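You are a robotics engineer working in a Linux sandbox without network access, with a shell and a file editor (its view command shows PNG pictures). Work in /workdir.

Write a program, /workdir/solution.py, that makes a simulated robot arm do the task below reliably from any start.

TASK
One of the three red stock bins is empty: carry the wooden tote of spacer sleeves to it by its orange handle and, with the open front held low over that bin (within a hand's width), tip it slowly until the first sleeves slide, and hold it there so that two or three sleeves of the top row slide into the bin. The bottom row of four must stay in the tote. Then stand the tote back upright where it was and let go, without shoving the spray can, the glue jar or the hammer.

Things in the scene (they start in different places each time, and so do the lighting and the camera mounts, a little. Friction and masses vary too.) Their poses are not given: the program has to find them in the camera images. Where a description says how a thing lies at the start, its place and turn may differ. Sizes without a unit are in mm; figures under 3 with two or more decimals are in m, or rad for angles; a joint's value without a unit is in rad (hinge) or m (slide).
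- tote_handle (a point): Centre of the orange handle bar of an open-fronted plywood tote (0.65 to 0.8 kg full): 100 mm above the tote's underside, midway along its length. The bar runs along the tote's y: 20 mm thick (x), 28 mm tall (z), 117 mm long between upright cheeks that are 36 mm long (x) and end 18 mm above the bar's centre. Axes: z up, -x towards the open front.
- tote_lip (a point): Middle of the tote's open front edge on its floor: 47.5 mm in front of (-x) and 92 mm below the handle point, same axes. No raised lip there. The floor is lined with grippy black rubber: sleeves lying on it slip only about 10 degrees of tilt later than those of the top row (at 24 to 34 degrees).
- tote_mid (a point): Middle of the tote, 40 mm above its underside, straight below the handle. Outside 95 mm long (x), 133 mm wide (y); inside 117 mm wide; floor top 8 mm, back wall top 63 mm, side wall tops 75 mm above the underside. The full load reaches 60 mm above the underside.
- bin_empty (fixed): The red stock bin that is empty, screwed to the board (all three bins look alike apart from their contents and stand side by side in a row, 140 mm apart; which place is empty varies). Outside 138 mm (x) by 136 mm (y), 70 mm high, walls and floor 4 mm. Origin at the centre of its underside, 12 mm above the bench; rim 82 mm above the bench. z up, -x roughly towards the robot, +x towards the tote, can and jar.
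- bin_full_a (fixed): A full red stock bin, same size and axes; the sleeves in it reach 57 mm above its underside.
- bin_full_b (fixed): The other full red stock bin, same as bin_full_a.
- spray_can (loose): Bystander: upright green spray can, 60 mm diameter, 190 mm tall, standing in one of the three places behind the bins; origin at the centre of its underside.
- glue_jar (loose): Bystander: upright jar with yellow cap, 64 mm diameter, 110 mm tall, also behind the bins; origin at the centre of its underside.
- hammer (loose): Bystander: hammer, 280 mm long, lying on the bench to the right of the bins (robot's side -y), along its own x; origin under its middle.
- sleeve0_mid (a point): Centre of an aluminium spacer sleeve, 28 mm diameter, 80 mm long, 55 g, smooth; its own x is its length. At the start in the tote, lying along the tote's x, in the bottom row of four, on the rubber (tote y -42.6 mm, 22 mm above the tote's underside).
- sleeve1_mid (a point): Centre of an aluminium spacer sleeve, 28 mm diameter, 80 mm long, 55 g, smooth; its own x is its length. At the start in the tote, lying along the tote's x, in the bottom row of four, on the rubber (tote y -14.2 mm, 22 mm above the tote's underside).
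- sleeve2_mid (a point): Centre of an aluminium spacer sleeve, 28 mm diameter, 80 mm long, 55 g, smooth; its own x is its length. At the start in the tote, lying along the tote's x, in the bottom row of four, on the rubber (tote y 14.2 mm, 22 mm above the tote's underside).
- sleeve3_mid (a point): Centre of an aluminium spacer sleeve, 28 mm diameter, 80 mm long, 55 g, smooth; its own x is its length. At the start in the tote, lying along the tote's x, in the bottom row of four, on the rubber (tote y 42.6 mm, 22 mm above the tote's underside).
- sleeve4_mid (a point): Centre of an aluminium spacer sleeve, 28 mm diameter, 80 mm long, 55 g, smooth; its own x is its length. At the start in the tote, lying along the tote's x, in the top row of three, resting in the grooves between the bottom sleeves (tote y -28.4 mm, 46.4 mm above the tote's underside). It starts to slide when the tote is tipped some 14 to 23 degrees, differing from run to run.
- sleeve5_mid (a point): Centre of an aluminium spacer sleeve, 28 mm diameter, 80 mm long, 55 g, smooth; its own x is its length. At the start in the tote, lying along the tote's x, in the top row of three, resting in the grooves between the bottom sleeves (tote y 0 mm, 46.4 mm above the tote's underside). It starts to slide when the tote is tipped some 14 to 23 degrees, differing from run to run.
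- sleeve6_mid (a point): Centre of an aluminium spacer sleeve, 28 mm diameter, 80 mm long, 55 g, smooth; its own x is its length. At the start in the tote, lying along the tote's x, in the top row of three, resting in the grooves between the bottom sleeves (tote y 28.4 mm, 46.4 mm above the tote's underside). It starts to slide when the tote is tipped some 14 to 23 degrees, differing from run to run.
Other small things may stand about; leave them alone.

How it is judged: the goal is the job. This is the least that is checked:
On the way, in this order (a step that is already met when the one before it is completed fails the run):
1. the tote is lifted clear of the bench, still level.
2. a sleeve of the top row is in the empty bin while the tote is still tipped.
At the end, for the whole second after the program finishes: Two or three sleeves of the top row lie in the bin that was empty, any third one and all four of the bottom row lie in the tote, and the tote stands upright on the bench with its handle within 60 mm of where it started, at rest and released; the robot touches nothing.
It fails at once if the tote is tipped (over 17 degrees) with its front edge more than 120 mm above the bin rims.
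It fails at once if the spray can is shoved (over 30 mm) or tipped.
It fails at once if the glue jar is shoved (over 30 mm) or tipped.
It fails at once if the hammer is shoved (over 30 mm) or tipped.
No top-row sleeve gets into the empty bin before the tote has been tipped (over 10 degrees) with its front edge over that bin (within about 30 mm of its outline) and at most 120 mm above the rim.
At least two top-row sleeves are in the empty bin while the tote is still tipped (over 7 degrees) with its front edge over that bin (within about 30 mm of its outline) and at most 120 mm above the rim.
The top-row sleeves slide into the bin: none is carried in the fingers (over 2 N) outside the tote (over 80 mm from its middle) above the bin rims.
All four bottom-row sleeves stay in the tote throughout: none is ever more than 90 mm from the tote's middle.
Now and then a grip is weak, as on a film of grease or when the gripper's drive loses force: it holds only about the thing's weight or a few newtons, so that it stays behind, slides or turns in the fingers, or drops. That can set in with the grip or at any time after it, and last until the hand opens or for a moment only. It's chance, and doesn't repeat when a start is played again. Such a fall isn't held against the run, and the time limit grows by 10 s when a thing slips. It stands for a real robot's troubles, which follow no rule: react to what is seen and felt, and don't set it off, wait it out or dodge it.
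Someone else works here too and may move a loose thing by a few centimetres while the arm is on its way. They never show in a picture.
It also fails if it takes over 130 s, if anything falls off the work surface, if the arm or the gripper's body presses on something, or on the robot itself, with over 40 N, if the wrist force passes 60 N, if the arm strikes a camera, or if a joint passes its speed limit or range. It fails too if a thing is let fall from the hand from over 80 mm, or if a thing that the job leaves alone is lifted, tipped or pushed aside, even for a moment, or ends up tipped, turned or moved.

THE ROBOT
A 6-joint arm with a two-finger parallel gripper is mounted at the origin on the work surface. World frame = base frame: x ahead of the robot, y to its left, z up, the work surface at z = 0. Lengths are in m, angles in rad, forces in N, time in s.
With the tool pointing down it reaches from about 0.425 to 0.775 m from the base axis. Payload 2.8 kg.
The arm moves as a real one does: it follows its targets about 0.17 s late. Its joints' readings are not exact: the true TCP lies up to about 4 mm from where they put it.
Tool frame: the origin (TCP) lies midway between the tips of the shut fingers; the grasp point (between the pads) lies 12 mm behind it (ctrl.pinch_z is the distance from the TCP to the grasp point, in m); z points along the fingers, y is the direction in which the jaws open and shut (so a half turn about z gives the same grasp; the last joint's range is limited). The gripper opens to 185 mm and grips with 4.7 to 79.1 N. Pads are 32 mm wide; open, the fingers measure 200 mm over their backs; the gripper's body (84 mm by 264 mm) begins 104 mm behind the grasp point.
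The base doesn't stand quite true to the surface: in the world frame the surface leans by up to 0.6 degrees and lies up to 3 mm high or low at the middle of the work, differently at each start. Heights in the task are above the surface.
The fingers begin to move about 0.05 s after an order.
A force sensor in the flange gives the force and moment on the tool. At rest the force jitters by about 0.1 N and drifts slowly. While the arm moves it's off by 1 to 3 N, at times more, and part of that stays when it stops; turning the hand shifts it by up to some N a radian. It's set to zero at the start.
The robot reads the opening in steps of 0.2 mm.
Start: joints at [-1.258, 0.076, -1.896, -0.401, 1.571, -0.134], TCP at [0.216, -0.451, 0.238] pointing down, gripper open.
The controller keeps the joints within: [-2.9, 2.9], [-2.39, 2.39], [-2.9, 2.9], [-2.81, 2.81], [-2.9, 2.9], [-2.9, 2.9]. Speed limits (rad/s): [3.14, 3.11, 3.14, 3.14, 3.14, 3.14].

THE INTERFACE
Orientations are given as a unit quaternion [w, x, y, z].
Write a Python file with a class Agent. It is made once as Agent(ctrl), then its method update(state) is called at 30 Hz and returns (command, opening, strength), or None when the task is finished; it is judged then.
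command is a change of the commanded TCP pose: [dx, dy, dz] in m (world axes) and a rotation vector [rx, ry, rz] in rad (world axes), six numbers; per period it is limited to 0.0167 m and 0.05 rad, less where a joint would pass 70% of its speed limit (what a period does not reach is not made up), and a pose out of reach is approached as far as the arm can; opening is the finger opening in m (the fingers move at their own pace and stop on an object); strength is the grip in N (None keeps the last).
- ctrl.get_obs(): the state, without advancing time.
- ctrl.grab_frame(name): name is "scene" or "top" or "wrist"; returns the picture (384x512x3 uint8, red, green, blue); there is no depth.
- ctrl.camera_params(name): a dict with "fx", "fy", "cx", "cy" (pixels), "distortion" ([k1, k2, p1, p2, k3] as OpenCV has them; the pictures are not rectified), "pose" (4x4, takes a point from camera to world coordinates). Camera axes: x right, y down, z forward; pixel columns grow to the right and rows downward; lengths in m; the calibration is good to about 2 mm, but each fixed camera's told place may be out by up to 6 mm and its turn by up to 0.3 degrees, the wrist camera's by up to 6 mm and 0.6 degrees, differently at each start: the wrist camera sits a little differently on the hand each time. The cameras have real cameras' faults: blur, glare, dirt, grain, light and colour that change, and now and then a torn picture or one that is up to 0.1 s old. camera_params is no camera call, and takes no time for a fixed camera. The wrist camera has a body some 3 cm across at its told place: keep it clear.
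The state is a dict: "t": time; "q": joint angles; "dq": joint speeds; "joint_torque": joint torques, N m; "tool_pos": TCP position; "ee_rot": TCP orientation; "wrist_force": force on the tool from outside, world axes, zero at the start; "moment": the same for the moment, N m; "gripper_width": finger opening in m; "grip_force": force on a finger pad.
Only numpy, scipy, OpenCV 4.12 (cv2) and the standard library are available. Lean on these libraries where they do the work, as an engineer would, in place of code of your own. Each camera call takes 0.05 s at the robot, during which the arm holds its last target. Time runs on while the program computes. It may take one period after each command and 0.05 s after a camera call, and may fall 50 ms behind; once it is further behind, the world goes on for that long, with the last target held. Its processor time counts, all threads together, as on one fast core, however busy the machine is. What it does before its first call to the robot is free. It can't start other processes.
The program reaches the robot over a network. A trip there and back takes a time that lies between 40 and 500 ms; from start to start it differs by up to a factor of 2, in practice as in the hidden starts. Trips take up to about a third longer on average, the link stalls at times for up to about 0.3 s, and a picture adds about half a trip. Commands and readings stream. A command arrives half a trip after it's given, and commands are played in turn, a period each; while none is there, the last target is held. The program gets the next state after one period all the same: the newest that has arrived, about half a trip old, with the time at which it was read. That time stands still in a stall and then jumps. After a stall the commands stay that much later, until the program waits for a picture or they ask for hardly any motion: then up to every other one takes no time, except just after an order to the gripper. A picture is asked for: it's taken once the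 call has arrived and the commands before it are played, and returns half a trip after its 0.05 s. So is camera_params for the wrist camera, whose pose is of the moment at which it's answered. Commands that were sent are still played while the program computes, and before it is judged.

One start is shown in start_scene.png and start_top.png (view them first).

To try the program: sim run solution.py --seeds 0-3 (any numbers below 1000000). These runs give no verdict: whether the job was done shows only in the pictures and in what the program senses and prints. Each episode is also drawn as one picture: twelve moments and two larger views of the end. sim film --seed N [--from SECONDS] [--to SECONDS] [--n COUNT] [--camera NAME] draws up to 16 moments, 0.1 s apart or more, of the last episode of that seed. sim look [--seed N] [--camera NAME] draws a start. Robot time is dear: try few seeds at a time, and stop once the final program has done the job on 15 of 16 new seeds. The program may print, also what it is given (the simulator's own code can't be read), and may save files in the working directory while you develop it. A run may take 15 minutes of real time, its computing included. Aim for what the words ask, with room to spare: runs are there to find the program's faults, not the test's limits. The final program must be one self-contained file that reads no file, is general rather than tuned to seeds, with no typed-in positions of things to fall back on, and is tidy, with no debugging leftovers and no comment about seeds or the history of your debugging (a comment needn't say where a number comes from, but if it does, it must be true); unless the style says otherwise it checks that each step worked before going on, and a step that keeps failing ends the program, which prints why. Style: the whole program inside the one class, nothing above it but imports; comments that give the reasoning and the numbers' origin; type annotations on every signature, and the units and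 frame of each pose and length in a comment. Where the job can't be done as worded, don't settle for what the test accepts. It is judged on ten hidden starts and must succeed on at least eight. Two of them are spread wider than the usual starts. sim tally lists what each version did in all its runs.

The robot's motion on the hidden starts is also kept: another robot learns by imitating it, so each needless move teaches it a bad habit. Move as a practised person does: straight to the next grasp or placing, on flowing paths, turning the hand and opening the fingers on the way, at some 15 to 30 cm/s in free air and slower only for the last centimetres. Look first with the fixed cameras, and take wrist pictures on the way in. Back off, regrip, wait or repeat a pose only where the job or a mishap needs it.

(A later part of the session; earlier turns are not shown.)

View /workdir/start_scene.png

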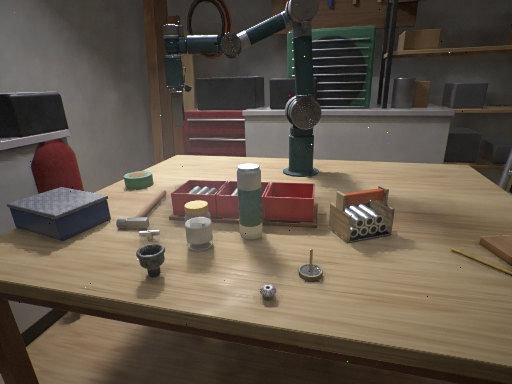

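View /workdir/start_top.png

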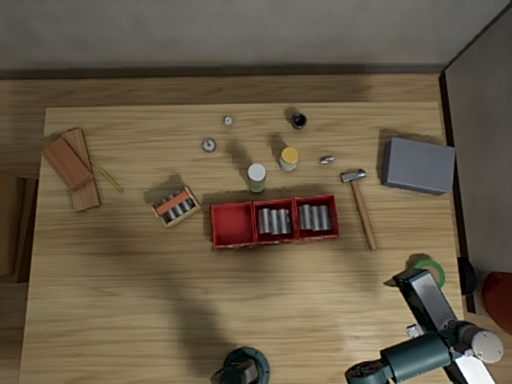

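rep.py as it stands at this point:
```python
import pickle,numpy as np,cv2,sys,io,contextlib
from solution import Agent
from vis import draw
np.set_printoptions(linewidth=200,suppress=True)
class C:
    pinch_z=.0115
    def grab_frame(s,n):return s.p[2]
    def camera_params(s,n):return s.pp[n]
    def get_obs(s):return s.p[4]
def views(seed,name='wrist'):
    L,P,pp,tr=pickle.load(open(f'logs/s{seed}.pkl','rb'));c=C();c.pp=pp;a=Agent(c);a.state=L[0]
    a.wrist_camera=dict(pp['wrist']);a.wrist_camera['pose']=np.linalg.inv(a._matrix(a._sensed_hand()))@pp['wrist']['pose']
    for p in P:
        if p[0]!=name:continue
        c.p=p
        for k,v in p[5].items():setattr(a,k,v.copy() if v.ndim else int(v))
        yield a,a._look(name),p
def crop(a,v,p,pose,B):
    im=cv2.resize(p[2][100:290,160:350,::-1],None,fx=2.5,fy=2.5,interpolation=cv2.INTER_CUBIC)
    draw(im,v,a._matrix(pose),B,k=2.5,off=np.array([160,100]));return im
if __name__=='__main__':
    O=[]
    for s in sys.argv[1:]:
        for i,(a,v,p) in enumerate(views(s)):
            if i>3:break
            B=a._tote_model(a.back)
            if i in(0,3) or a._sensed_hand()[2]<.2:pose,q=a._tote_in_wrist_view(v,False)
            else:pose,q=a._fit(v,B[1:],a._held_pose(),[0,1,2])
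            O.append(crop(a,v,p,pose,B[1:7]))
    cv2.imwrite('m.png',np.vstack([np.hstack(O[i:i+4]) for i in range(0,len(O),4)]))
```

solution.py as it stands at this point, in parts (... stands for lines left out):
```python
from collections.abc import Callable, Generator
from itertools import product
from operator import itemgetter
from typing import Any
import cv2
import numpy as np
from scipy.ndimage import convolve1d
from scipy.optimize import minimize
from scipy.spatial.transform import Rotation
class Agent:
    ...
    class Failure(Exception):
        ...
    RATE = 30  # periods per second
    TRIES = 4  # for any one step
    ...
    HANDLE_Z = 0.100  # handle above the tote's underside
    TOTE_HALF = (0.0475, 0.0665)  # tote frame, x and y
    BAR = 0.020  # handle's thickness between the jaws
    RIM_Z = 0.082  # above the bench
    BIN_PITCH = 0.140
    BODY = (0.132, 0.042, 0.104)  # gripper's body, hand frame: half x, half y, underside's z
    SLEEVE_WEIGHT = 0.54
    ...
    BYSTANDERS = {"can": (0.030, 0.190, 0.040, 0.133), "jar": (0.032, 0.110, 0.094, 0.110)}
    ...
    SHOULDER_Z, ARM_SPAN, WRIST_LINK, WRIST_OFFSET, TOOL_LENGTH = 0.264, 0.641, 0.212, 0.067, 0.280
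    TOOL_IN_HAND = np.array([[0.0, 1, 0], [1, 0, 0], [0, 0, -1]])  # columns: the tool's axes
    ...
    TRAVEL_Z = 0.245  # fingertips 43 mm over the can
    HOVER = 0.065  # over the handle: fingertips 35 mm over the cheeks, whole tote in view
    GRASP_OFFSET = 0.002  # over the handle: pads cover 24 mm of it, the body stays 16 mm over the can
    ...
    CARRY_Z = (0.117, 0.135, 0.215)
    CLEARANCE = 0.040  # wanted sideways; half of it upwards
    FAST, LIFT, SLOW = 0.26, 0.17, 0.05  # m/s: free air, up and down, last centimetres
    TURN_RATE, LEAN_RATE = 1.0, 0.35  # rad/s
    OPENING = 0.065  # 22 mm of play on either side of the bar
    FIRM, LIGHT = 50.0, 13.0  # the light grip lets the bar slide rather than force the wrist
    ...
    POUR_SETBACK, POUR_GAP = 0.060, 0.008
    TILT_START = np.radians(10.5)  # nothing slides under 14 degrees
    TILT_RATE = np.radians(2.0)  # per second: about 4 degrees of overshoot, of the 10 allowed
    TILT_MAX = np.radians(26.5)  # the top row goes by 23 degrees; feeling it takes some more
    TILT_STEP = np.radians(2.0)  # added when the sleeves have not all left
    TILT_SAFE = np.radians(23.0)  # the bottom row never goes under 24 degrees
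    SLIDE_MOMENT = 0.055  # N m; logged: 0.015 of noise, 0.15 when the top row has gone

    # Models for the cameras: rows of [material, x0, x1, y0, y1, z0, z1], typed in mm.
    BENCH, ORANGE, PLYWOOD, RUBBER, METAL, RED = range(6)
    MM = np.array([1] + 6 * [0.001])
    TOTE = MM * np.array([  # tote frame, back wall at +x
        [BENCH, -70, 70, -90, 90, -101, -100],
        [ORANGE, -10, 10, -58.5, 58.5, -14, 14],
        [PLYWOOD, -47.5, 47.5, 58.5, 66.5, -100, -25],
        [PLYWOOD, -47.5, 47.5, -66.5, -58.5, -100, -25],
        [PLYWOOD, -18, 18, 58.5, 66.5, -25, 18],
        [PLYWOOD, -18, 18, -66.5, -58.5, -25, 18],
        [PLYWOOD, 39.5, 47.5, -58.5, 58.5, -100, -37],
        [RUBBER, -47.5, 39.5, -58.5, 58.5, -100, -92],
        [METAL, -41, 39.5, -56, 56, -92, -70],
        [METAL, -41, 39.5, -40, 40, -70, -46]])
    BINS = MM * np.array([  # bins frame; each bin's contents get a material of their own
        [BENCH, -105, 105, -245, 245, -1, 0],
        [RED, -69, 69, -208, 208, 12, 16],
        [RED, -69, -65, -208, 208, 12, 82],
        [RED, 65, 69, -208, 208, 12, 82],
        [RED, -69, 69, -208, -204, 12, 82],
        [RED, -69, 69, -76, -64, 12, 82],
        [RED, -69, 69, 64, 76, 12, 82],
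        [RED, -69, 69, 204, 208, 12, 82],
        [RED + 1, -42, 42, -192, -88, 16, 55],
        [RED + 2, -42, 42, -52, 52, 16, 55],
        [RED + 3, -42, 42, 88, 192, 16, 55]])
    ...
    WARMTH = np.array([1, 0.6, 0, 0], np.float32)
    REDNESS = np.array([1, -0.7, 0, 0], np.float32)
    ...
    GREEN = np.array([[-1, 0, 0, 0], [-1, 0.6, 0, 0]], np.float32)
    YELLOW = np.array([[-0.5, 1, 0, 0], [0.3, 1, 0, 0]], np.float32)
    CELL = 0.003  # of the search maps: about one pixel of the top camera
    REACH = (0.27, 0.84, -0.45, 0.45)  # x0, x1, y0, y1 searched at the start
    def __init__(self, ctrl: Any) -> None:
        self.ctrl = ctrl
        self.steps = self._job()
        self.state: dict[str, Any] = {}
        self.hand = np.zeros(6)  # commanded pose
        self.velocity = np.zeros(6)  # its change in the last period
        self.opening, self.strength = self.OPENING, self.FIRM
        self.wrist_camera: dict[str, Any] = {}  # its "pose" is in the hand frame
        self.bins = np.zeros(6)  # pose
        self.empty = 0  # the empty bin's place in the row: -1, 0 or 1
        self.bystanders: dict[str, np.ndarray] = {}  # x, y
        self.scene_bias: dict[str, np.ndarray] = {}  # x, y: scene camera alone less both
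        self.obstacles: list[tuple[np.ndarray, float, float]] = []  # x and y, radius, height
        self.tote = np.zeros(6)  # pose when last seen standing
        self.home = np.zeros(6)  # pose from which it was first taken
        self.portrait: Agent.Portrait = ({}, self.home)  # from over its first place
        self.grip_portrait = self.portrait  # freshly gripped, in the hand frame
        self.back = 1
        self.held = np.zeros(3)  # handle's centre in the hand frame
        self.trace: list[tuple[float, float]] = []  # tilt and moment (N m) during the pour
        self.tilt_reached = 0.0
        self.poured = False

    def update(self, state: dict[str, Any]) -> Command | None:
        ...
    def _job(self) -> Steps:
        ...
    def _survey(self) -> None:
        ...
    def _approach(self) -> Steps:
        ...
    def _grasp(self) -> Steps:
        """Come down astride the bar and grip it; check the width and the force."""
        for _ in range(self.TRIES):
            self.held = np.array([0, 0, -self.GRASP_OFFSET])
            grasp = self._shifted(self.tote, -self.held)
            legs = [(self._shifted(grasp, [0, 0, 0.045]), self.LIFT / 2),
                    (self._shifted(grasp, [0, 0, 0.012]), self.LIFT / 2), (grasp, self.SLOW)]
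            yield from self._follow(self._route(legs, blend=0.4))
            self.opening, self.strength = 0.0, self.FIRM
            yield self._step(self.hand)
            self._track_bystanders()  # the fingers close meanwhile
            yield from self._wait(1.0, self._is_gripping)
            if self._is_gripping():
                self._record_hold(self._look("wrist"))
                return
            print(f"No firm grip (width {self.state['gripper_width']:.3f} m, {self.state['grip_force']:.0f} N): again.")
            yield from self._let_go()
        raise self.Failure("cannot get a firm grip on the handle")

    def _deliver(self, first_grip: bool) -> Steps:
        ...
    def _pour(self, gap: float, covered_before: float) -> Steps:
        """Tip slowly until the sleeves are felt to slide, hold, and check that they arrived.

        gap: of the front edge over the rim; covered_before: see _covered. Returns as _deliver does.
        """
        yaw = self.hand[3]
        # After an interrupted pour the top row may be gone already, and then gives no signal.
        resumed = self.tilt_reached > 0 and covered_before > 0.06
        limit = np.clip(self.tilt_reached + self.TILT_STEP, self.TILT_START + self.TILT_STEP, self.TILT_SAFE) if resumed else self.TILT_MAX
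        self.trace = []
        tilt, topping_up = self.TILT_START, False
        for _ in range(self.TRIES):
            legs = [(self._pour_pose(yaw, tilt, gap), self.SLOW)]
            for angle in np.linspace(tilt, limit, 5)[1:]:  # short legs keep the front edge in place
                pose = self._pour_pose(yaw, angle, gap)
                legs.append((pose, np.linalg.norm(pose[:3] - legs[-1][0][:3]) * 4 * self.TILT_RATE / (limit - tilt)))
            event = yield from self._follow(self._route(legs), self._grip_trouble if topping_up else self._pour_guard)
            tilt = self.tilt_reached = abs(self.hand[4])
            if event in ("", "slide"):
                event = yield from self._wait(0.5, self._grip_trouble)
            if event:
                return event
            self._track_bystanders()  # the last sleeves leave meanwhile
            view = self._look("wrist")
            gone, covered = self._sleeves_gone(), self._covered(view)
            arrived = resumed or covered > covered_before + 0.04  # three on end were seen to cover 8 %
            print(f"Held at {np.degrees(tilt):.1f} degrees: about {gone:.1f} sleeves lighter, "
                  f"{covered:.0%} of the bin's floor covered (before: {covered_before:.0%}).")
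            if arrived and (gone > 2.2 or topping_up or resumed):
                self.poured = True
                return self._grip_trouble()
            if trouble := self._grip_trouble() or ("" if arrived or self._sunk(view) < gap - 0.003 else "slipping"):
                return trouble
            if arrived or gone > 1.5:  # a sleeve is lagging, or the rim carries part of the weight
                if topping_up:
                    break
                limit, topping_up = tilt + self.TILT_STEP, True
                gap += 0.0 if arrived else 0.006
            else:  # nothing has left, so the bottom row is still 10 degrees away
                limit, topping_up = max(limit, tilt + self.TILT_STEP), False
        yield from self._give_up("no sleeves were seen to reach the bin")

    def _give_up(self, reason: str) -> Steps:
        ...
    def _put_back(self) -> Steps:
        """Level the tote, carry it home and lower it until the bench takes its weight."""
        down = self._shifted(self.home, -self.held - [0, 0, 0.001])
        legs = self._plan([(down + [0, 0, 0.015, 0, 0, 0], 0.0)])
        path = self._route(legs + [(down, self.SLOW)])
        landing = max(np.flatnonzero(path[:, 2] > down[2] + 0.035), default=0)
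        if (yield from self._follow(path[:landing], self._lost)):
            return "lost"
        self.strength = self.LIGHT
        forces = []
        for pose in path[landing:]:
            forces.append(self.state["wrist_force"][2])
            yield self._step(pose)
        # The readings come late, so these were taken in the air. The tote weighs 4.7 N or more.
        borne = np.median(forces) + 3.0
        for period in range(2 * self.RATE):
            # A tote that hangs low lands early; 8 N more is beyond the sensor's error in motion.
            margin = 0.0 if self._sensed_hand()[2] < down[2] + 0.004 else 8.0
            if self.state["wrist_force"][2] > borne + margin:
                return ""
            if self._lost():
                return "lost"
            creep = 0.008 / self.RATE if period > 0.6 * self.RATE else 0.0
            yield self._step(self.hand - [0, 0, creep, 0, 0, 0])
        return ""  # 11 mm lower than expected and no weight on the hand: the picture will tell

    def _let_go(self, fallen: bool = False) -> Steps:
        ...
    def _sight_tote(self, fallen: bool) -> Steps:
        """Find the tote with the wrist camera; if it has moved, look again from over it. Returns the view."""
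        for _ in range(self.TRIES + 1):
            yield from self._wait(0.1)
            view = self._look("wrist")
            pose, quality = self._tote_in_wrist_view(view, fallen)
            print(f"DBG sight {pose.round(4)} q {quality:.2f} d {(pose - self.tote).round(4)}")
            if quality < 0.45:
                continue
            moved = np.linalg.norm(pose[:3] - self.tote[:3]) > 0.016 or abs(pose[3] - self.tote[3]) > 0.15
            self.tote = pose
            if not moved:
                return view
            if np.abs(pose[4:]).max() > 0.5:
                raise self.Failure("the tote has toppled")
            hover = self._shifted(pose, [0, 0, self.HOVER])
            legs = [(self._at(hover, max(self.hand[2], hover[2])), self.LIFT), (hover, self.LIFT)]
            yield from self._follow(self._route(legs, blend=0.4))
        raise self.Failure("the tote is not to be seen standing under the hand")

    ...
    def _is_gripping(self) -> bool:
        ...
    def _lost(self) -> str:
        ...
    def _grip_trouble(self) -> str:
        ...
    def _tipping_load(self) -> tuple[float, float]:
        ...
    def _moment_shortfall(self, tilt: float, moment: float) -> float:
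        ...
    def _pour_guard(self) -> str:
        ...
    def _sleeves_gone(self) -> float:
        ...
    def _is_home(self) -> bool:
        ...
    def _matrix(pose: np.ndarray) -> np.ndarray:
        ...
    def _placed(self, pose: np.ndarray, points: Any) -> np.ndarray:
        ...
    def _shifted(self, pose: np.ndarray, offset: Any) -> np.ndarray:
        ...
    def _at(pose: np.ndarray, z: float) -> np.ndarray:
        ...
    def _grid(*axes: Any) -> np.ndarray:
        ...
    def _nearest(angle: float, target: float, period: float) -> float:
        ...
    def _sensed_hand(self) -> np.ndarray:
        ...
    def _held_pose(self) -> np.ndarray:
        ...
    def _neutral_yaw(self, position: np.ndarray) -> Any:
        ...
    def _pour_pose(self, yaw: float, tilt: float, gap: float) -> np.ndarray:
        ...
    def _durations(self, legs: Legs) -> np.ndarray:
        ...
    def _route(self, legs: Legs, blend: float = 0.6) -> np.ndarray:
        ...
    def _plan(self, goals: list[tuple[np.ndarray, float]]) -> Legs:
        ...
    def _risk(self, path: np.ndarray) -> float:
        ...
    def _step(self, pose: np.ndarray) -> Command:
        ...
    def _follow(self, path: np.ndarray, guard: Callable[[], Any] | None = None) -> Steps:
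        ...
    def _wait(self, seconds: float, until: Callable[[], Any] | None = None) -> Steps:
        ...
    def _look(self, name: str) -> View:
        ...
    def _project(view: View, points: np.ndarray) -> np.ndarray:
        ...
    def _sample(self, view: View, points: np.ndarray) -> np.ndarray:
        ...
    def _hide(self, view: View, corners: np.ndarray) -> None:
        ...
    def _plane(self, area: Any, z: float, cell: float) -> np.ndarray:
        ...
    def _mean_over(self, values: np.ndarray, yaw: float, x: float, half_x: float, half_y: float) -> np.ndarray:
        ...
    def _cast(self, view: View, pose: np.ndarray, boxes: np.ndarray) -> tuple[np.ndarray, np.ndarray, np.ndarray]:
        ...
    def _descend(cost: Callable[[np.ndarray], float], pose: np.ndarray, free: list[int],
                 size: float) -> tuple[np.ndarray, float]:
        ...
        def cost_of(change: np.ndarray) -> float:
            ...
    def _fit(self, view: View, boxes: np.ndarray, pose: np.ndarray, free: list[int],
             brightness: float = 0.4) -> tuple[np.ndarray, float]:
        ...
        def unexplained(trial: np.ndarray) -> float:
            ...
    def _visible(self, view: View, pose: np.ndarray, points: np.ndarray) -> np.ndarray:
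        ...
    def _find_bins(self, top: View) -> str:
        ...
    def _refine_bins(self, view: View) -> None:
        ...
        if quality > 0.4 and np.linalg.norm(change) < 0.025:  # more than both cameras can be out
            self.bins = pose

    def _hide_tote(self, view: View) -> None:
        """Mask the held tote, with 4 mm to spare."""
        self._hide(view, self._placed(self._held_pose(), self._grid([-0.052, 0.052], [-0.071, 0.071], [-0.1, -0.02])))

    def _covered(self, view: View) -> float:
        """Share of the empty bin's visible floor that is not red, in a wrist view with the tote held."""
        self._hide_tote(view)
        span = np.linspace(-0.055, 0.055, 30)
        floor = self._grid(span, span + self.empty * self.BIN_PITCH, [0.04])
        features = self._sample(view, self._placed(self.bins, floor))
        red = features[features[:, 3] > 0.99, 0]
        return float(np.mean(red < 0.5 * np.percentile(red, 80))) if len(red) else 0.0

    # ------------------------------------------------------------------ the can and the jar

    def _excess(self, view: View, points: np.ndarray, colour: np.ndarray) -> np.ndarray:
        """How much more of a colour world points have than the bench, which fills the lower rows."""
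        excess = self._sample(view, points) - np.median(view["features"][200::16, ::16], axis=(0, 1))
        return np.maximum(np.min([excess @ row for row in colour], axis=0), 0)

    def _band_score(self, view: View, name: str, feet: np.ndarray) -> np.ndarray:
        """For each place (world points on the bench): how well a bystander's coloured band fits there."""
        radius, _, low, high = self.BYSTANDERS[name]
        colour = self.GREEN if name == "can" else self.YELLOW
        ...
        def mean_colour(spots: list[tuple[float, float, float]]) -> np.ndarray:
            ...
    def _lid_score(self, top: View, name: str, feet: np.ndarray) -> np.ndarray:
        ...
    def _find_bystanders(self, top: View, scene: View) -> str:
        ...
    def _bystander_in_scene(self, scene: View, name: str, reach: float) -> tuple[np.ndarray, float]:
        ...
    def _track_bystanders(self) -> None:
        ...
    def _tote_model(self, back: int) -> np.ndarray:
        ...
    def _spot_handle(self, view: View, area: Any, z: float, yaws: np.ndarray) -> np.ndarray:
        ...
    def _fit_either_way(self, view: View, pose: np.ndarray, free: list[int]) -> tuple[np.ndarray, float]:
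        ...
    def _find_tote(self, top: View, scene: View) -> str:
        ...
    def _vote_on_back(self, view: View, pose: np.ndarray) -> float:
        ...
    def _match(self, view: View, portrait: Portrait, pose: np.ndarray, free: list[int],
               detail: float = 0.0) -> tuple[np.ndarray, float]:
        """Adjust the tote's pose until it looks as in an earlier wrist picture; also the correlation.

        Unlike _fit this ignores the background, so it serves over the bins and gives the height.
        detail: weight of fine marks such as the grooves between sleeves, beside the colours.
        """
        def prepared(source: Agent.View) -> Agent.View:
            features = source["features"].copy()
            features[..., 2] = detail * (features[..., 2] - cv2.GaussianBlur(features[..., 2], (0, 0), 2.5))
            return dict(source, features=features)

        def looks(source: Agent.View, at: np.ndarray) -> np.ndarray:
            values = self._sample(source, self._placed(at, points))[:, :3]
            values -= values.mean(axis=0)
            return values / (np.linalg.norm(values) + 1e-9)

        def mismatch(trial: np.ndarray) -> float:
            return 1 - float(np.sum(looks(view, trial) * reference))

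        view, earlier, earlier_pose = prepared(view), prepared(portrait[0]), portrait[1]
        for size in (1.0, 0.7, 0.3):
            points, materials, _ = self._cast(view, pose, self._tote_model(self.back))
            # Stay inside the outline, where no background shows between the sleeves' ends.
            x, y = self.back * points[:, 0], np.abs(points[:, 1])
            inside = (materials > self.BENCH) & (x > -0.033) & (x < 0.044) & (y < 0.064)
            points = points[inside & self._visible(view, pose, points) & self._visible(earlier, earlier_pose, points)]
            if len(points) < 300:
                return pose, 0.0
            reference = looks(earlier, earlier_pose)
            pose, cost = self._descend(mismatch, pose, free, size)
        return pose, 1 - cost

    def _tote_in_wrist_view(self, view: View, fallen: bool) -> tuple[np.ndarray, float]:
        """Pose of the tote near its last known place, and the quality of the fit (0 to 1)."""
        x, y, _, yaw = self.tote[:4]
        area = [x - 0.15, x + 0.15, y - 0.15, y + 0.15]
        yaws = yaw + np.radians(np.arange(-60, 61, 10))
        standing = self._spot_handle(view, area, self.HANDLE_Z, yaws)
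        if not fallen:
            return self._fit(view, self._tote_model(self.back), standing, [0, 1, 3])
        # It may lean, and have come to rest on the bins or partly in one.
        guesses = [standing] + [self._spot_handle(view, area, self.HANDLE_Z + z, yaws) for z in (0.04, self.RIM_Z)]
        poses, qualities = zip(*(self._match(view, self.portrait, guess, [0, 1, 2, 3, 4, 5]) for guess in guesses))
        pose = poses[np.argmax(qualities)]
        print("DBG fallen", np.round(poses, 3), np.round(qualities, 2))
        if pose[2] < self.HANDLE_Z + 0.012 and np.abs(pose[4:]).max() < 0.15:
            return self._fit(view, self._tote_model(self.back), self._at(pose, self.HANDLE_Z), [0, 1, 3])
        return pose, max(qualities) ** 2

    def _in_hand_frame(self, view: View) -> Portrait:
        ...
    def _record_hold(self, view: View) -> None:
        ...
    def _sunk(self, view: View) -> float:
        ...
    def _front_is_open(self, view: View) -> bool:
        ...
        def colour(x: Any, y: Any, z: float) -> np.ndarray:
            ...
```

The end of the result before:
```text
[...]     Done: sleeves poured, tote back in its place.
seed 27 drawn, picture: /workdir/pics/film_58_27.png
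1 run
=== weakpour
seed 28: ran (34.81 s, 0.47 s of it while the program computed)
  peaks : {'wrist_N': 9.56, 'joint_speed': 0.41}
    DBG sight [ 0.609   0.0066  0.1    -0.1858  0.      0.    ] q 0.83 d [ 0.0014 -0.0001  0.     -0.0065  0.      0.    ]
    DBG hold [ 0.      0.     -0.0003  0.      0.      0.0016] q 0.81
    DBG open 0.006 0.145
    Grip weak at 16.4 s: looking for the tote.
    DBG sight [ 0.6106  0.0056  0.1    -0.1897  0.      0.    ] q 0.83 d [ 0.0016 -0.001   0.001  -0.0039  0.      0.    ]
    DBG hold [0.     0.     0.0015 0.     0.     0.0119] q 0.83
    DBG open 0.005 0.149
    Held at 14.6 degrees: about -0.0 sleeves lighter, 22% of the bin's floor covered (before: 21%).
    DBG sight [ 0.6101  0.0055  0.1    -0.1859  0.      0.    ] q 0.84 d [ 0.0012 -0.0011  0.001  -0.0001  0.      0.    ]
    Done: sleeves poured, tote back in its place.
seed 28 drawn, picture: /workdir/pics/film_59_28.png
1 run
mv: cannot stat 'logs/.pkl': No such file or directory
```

```bash
cd /workdir; python3 - <<'E'
import pickle,cv2,numpy as np
O=[]
for m in('behind','weakpour','carry','arrive'):
    P=[p for p in pickle.load(open(f'logs/s{m}.pkl','rb'))[1] if p[0]=='wrist']
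    if m in('behind','weakpour'):P=[p for p in P if p[4]['gripper_width']<.03 and p[5]['hand'][2]>.18][:3]
    else:P=P[-6:-3]
    O.append(np.hstack([p[2][:300,:,::-1] for p in P]))
cv2.imwrite('m.png',np.vstack(O))
E
sim film --seed 26 --from 20.4 --to 21.9 --n 12 --camera scene
```

View /workdir/m.png

View /workdir/pics/film_55_24.png

View /workdir/pics/film_57_26.png

```text
picture: /workdir/pics/part_1_26.png
```

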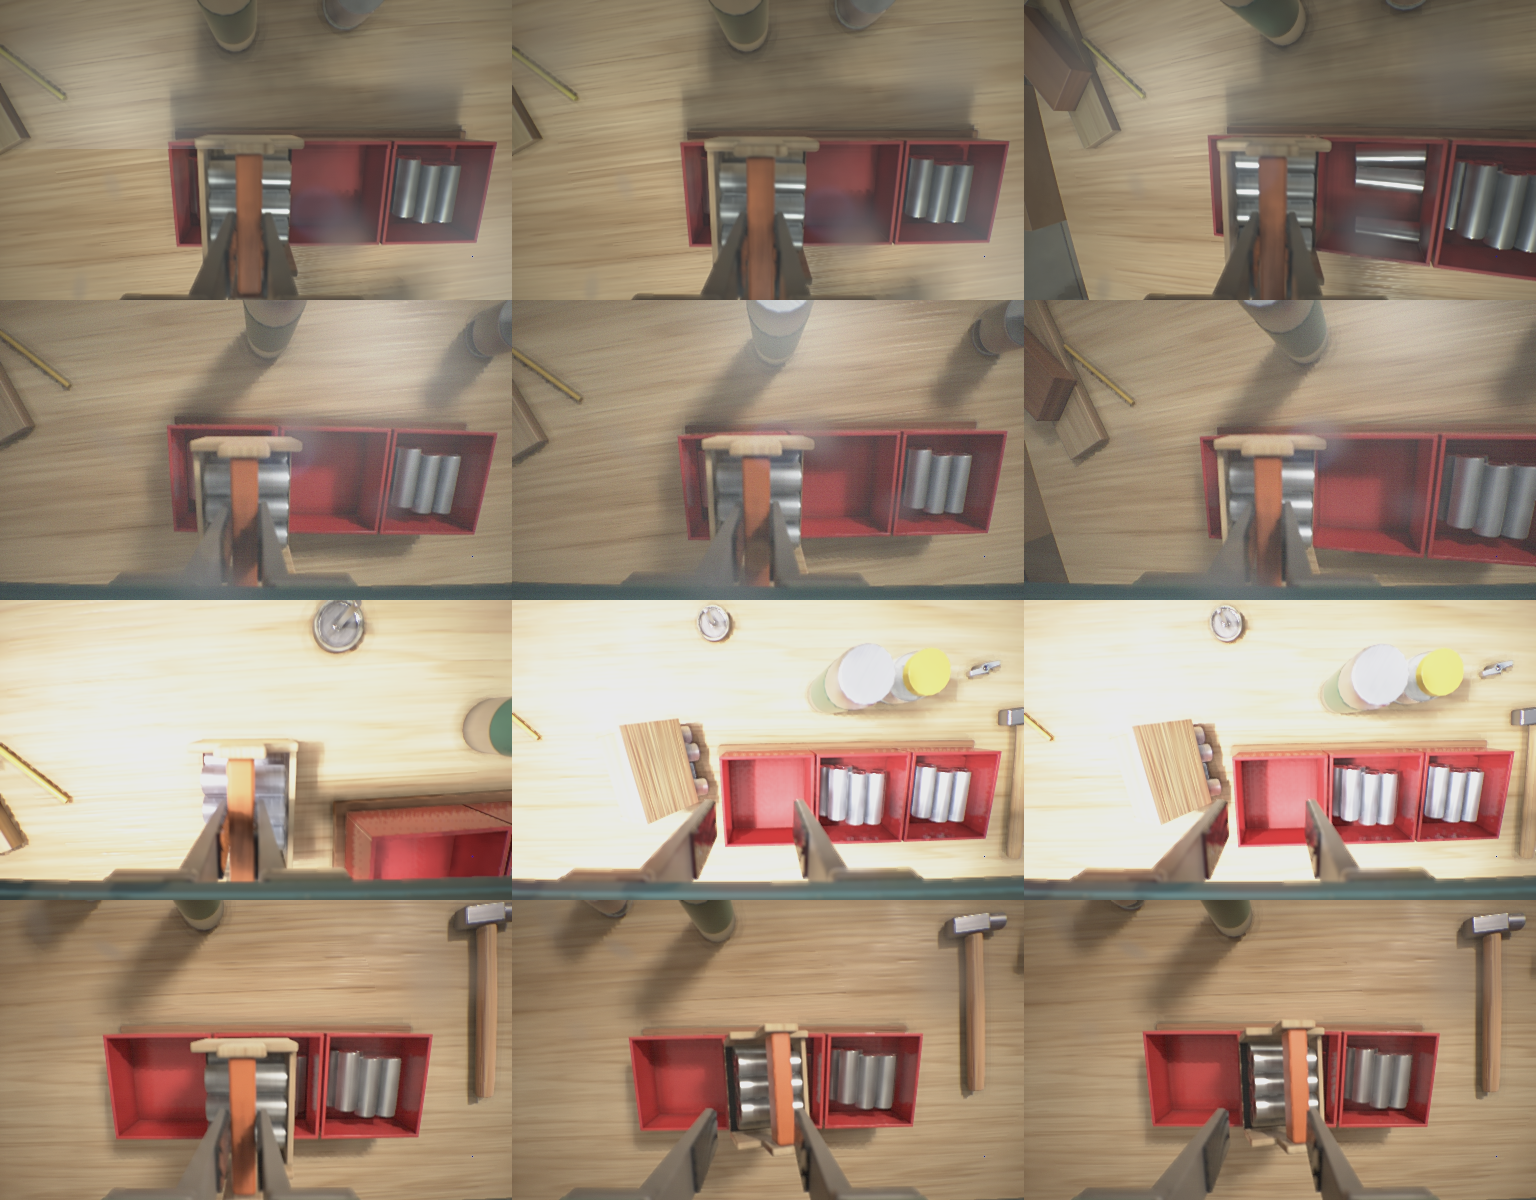

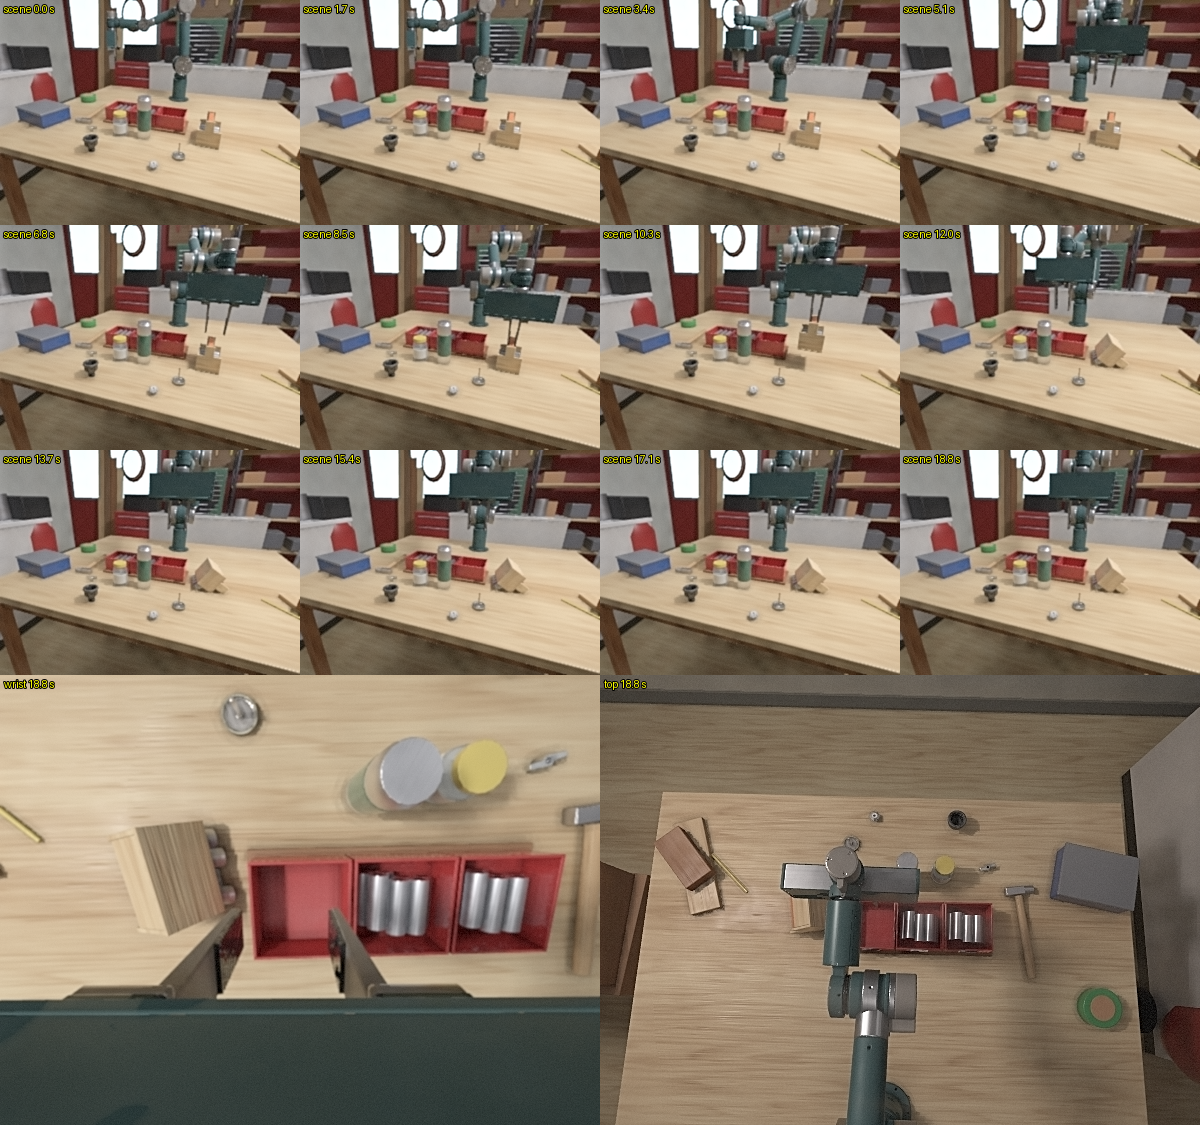

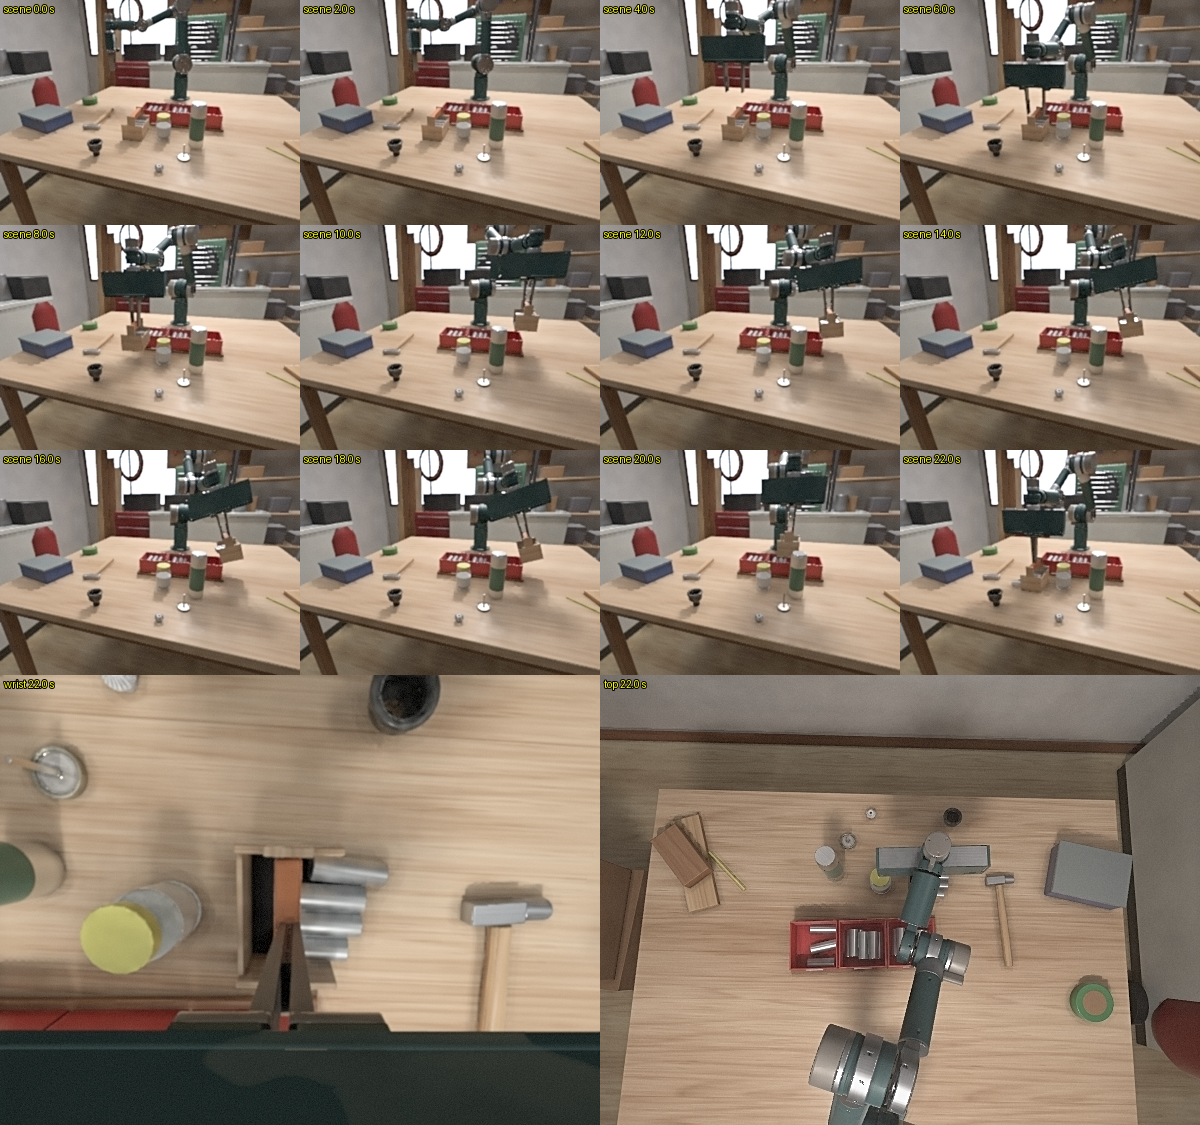

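```bash
cd /workdir; cat > t4.py <<'E'
from rep import *
import time
V=[(v,p) for a,v,p in views('arrive')];a=next(views('arrive'))[0]
a.portrait=(V[0][0],V[1][1][5]['tote']);v,p=V[3];a.state=p[4];a.tote=p[5]['tote'];print(a.tote,a._sensed_hand())
x,y,_,yaw=a.tote[:4];O=[]
for z in(.14,.182):
    g=a._spot_handle(v,[x-.15,x+.15,y-.15,y+.15],z,yaw+np.radians(np.arange(-60,61,10)));print('guess',g.round(3))
    for pit in(-.3,0,.3):
      for det in (0,1.5):
        t=time.process_time()
        P,q=a._match(v,a.portrait,g+[0,0,0,0,pit,0],[0,1,2,3,4,5],det);print(z,pit,det,P.round(3),round(q,2),round(time.process_time()-t,2))
        if det==0:O.append(crop(a,v,p,P,a._tote_model(a.back)[1:7]))
cv2.imwrite('m.png',np.vstack([np.hstack(O[:3]),np.hstack(O[3:])]))
E
OMP_NUM_THREADS=1 python3 t4.py
cat > t5.py <<'E'
from rep import *
for s in [0,6,7,8,9,*range(10,18),'behind','weakpour','weak','lift','moved','flip','radial','pour']:
    o=[]
    for a,v,p in views(s):
        if p[4]['gripper_width']<.03 and p[5]['hand'][2]>.18:
            a._hide_tote(v);span=np.linspace(-.055,.055,45)
            f=a._sample(v,a._placed(a.bins,a._grid(span,span+a.empty*.14,[.04]))).reshape(45,45,4);ok=f[...,3]>.99;r=f[...,0].copy();top=np.percentile(r[ok],80)
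            r[~ok]=top
            cl=cv2.morphologyEx(r,cv2.MORPH_CLOSE,np.ones((15,15)));mx=cv2.dilate(r,np.ones((7,7)))
            o.append(('T' if abs(p[5]['hand'][4])>.1 else 'L')+'%3d/%3d/%3d/%3d'%tuple(100*m[ok].mean() for m in(r<.5*top,r<.3*top,r<.55*cl,(r<.45*mx))))
    print(s,' '.join(o))
E
OMP_NUM_THREADS=1 python3 t5.py
```

View /workdir/m.png

```text
[ 0.41656163 -0.0340899   0.19383502 -1.59519308 -0.00021928  0.0020928 ] [ 0.41759668 -0.03555753  0.26002272 -1.59872969 -0.00035797  0.00273624]
guess [ 0.423 -0.058  0.14  -1.421  0.     0.   ]
0.14 -0.3 0 [ 0.428 -0.061  0.094 -1.465 -0.059 -0.038] 0.73 0.32
0.14 -0.3 1.5 [ 0.428 -0.061  0.092 -1.463 -0.05  -0.115] 0.69 0.39
0.14 0 0 [ 0.429 -0.06   0.094 -1.487 -0.059  0.015] 0.75 0.35
0.14 0 1.5 [ 0.432 -0.061  0.097 -1.513 -0.076  0.143] 0.68 0.36
0.14 0.3 0 [ 0.428 -0.06   0.094 -1.488 -0.045 -0.046] 0.71 0.39
0.14 0.3 1.5 [ 0.427 -0.061  0.092 -1.468 -0.053 -0.133] 0.7 0.35
guess [ 0.429 -0.058  0.182 -1.421  0.     0.   ]
0.182 -0.3 0 [ 0.437 -0.06   0.135 -1.476 -0.001  0.259] 0.69 0.32
0.182 -0.3 1.5 [ 0.433 -0.06   0.134 -1.475 -0.004  0.132] 0.67 0.39
0.182 0 0 [ 0.434 -0.059  0.135 -1.472 -0.001  0.166] 0.71 0.37
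0.182 0 1.5 [ 0.444 -0.059  0.135 -1.487  0.01   0.464] 0.62 0.28
0.182 0.3 0 [ 0.433 -0.06   0.142 -1.501  0.005  0.086] 0.69 0.41
0.182 0.3 1.5 [ 0.432 -0.06   0.135 -1.479 -0.009  0.095] 0.69 0.41
0 L  0/  0/  0/  0 T 31/ 23/ 26/ 26
6 L  0/  0/  0/  0 T 31/ 19/ 29/ 23
7 L  0/  0/  0/  0 T 54/ 49/ 47/ 50
8 L  0/  0/  0/  0 T 25/ 16/ 18/ 18
9 L  3/  0/  0/  0 T 10/  4/ 16/  9
10 L  0/  0/  0/  0 T 55/ 50/ 45/ 51
11 L  0/  0/  0/  0 T 50/ 45/ 48/ 48
12 L  0/  0/  0/  0 T 49/ 45/ 40/ 45
13 L  0/  0/  0/  0 T 31/ 25/ 30/ 28
14 L  0/  0/  0/  0 T 14/ 13/ 15/ 13
15 L  0/  0/  0/  0 T 53/ 46/ 45/ 47
16 L  0/  0/  0/  0 T 54/ 48/ 44/ 44
17 L  0/  0/  0/  0 T 46/ 40/ 40/ 40
behind L 23/  5/  1/  0 L 23/  5/  0/  0 T 52/ 44/ 37/ 38
weakpour L 31/  4/  4/  3 L 19/  2/  4/  2 T 20/  2/  4/  1
weak L  0/  0/  0/  0 T 36/ 32/ 34/ 33
lift L  0/  0/  0/  0 T 55/ 49/ 50/ 50
moved L  0/  0/  0/  0 T 55/ 47/ 52/ 53
flip L  0/  0/  0/  0 L  0/  0/  0/  0 T 48/ 43/ 32/ 33
radial L  0/  0/  0/  0 T 48/ 39/ 37/ 37
pour L  0/  0/  0/  0 L  0/  0/  0/  0 T 56/ 52/ 48/ 51
```

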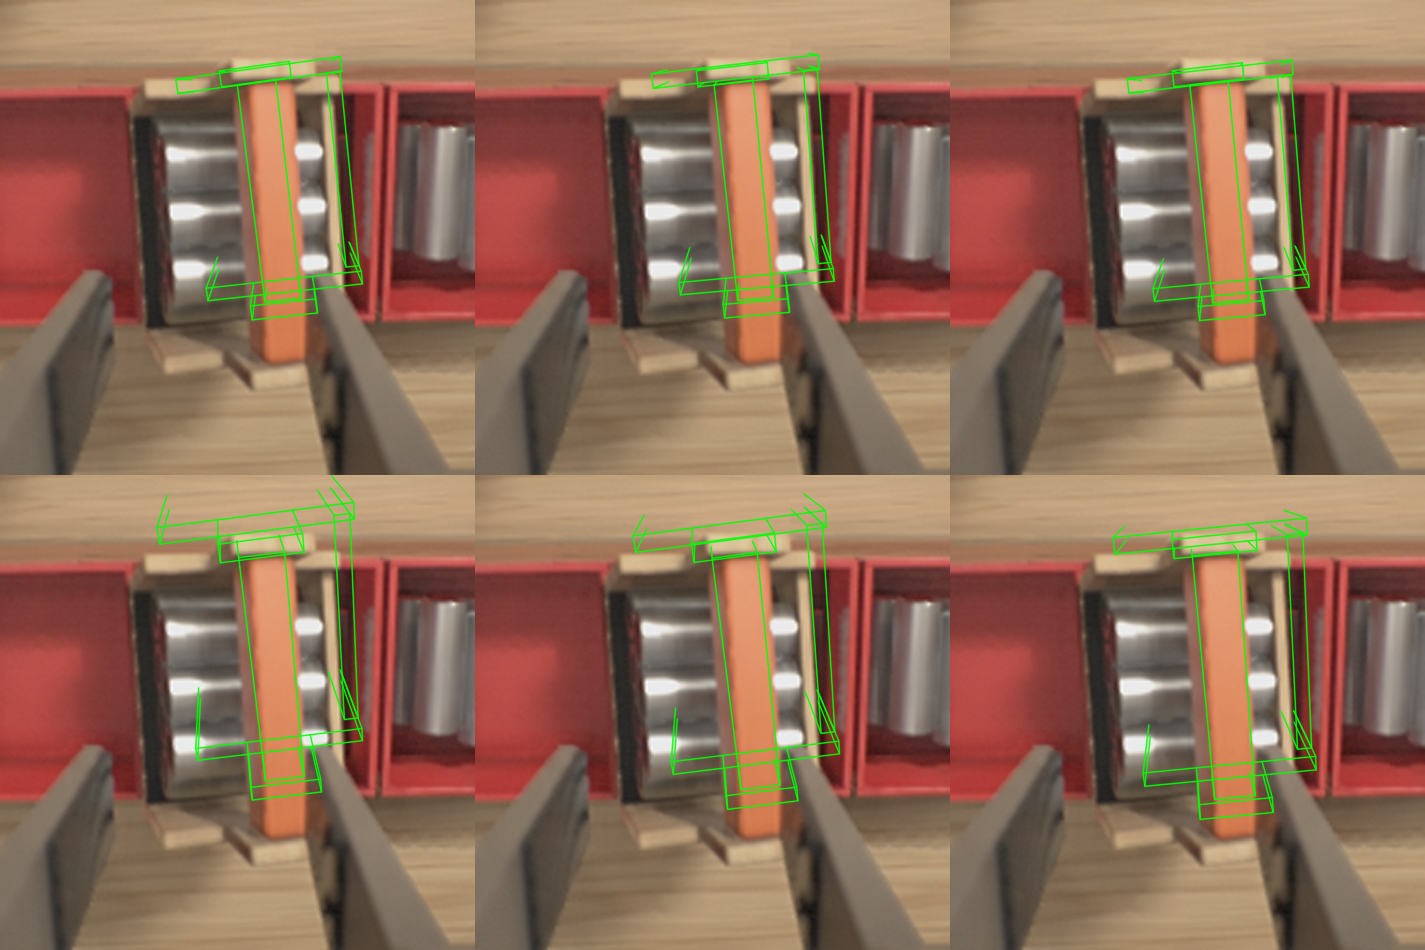

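```bash
cd /workdir; python3 - <<'E'
exec(open('ed.py').read())
cut("    def _covered(","    # ------------------------------------------------------------------ the can",'''    def _covered(self, view: View) -> float:
        """Share of the target bin's visible floor that sleeves cover, in a wrist view with the tote held."""
        self._hide_tote(view)
        span = np.linspace(-0.055, 0.055, 45)
        floor = self._grid(span, span + self.empty * self.BIN_PITCH, [0.04])
        features = self._sample(view, self._placed(self.bins, floor)).reshape(45, 45, 4)
        seen = features[..., 3] > 0.99
        if not seen.any():
            return 0.0
        red = np.where(seen, features[..., 0], np.percentile(features[seen, 0], 80)).astype(np.float32)
        # Judged against the red within 37 mm, a little over a sleeve's width: haze on the lens is broader.
        around = cv2.morphologyEx(red, cv2.MORPH_CLOSE, np.ones((15, 15)))
        return float(np.mean((red < 0.55 * around)[seen]))

''')
rep("        resumed = self.tilt_reached > 0 and covered_before > 0.06\n        limit = np.clip(self.tilt_reached + self.TILT_STEP, self.TILT_START + self.TILT_STEP, self.TILT_SAFE) if resumed else self.TILT_MAX\n",
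'''        if self.tilt_reached == 0:
            self.bare = covered_before
        resumed = covered_before > self.bare + self.SLEEVES_SEEN
        limit = self.TILT_MAX
        if resumed:
            limit = min(max(self.tilt_reached, self.TILT_START) + self.TILT_STEP, self.TILT_SAFE)
''')
rep("arrived = resumed or covered > covered_before + 0.04  # three on end were seen to cover 8 %","arrived = resumed or covered > self.bare + self.SLEEVES_SEEN")
rep("(before: {covered_before:.0%})","(bare: {self.bare:.0%})")
rep("        self.tilt_reached = 0.0\n","        self.bare = 0.0  # what _covered gives for the bin while it is still empty\n        self.tilt_reached = 0.0\n")
rep("\n    # Models for the cameras","    SLEEVES_SEEN = 0.06  # share of the bin's floor; three sleeves on end were seen to cover 0.15\n\n    # Models for the cameras")
cut("        # It may lean, and have come","        if pose[2] < self.HANDLE_Z + 0.012",'''        # It may have come to rest on the bins, or leaning into one: try heights and leans first.
        handles = [standing] + [self._spot_handle(view, area, self.HANDLE_Z + z, yaws) for z in (0.05, 0.075)]
        guesses = [standing] + [handle + [0, 0, 0, 0, lean, 0] for handle, lean in product(handles[1:], (-0.4, -0.2, 0, 0.2, 0.4))]
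        rough = sorted((self._match(view, self.portrait, guess, [0, 1, 3], rounds=1) for guess in guesses), key=itemgetter(1))
        pose, quality = max((self._match(view, self.portrait, guess, [0, 1, 2, 3, 4, 5]) for guess, _ in rough[-2:]),
                            key=itemgetter(1))
        print("DBG fallen", pose.round(3), quality, [(g.round(2).tolist(), round(q, 2)) for g, q in rough[-3:]])
''')
rep("return pose, max(qualities) ** 2","return pose, quality ** 2")
rep("detail: float = 0.0) -> tuple","detail: float = 0.0, rounds: int = 3) -> tuple")
rep("for size in (1.0, 0.7, 0.3):","for size in (1.0, 0.7, 0.3)[:rounds]:")
rep("max() > 0.5:\n","max() > 0.55:\n")
rep('''                self._record_hold(self._look("wrist"))
''','''                self._record_hold(self._look("wrist"))
                if self.tote[2] > self.HANDLE_Z + 0.012:  # fallen onto the bins: straight up before levelling
                    yield from self._follow(self._route([(self.hand + [0, 0, 0.045, 0, 0, 0], self.LIFT)]), self._lost)
''')
rep('''        for pose in path[landing:]:
            forces''','''        for pose in path[landing:]:
            if self._lost():
                return "lost"
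            forces''')
save()
E
cat > t4.py <<'E'
from rep import *
import time
O=[]
for m,i in(('arrive',3),('arrive',4),('lift',2),('carry',3)):
    V=[(v,p) for a,v,p in views(m)];a=next(views(m))[0]
    a.portrait=(V[0][0],V[1][1][5]['tote']);v,p=V[i];a.state=p[4];a.tote=p[5]['tote'];t=time.process_time()
    P,q=a._tote_in_wrist_view(v,True);print(m,P.round(3),q,time.process_time()-t)
    O.append(crop(a,v,p,P,a._tote_model(a.back)[1:7]))
cv2.imwrite('m.png',np.hstack(O))
E
OMP_NUM_THREADS=1 python3 t4.py
```

View /workdir/m.png

```text
DBG fallen [ 0.43  -0.06   0.104 -1.471 -0.046 -0.008] 0.7457199096679688 [([0.43, -0.06, 0.18, -1.51, 0.2, 0.0], np.float64(0.64)), ([0.43, -0.06, 0.15, -1.51, 0.2, 0.0], np.float64(0.68)), ([0.43, -0.06, 0.15, -1.49, 0.0, 0.0], np.float64(0.69))]
arrive [ 0.415 -0.063  0.1   -1.485  0.     0.   ] 0.3179303588679552 1.869917034
DBG fallen [ 0.399 -0.065  0.105 -1.43  -0.036  0.485] 0.7951036691665649 [([0.43, -0.06, 0.18, -1.48, 0.0, 0.0], np.float64(0.6)), ([0.41, -0.07, 0.15, -1.47, 0.2, 0.0], np.float64(0.65)), ([0.41, -0.06, 0.15, -1.5, 0.0, 0.0], np.float64(0.68))]
arrive [ 0.399 -0.065  0.105 -1.43  -0.036  0.485] 0.6321898447221344 1.6443670810000004
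DBG fallen [ 0.56   0.22   0.103 -0.329  0.002  0.004] 0.99574875831604 [([0.57, 0.23, 0.18, -0.3, 0.0, 0.0], np.float64(0.75)), ([0.57, 0.23, 0.15, -0.33, 0.0, 0.0], np.float64(0.88)), ([0.56, 0.22, 0.1, -0.33, 0.0, 0.0], np.float64(0.99))]
lift [ 0.561  0.221  0.1   -0.325  0.     0.   ] 0.8792150658542093 1.6556613349999996
DBG fallen [ 0.597 -0.059  0.111 -2.894 -0.149 -0.165] 0.4354599118232727 [([0.53, -0.01, 0.15, -0.73, -0.2, 0.0], np.float64(0.35)), ([0.52, -0.02, 0.15, -0.74, 0.0, 0.0], np.float64(0.38)), ([0.6, -0.07, 0.1, -2.8, 0.0, 0.0], np.float64(0.4))]
carry [ 0.597 -0.059  0.111 -2.894 -0.149 -0.165] 0.18962533480513244 1.357913023000001
```

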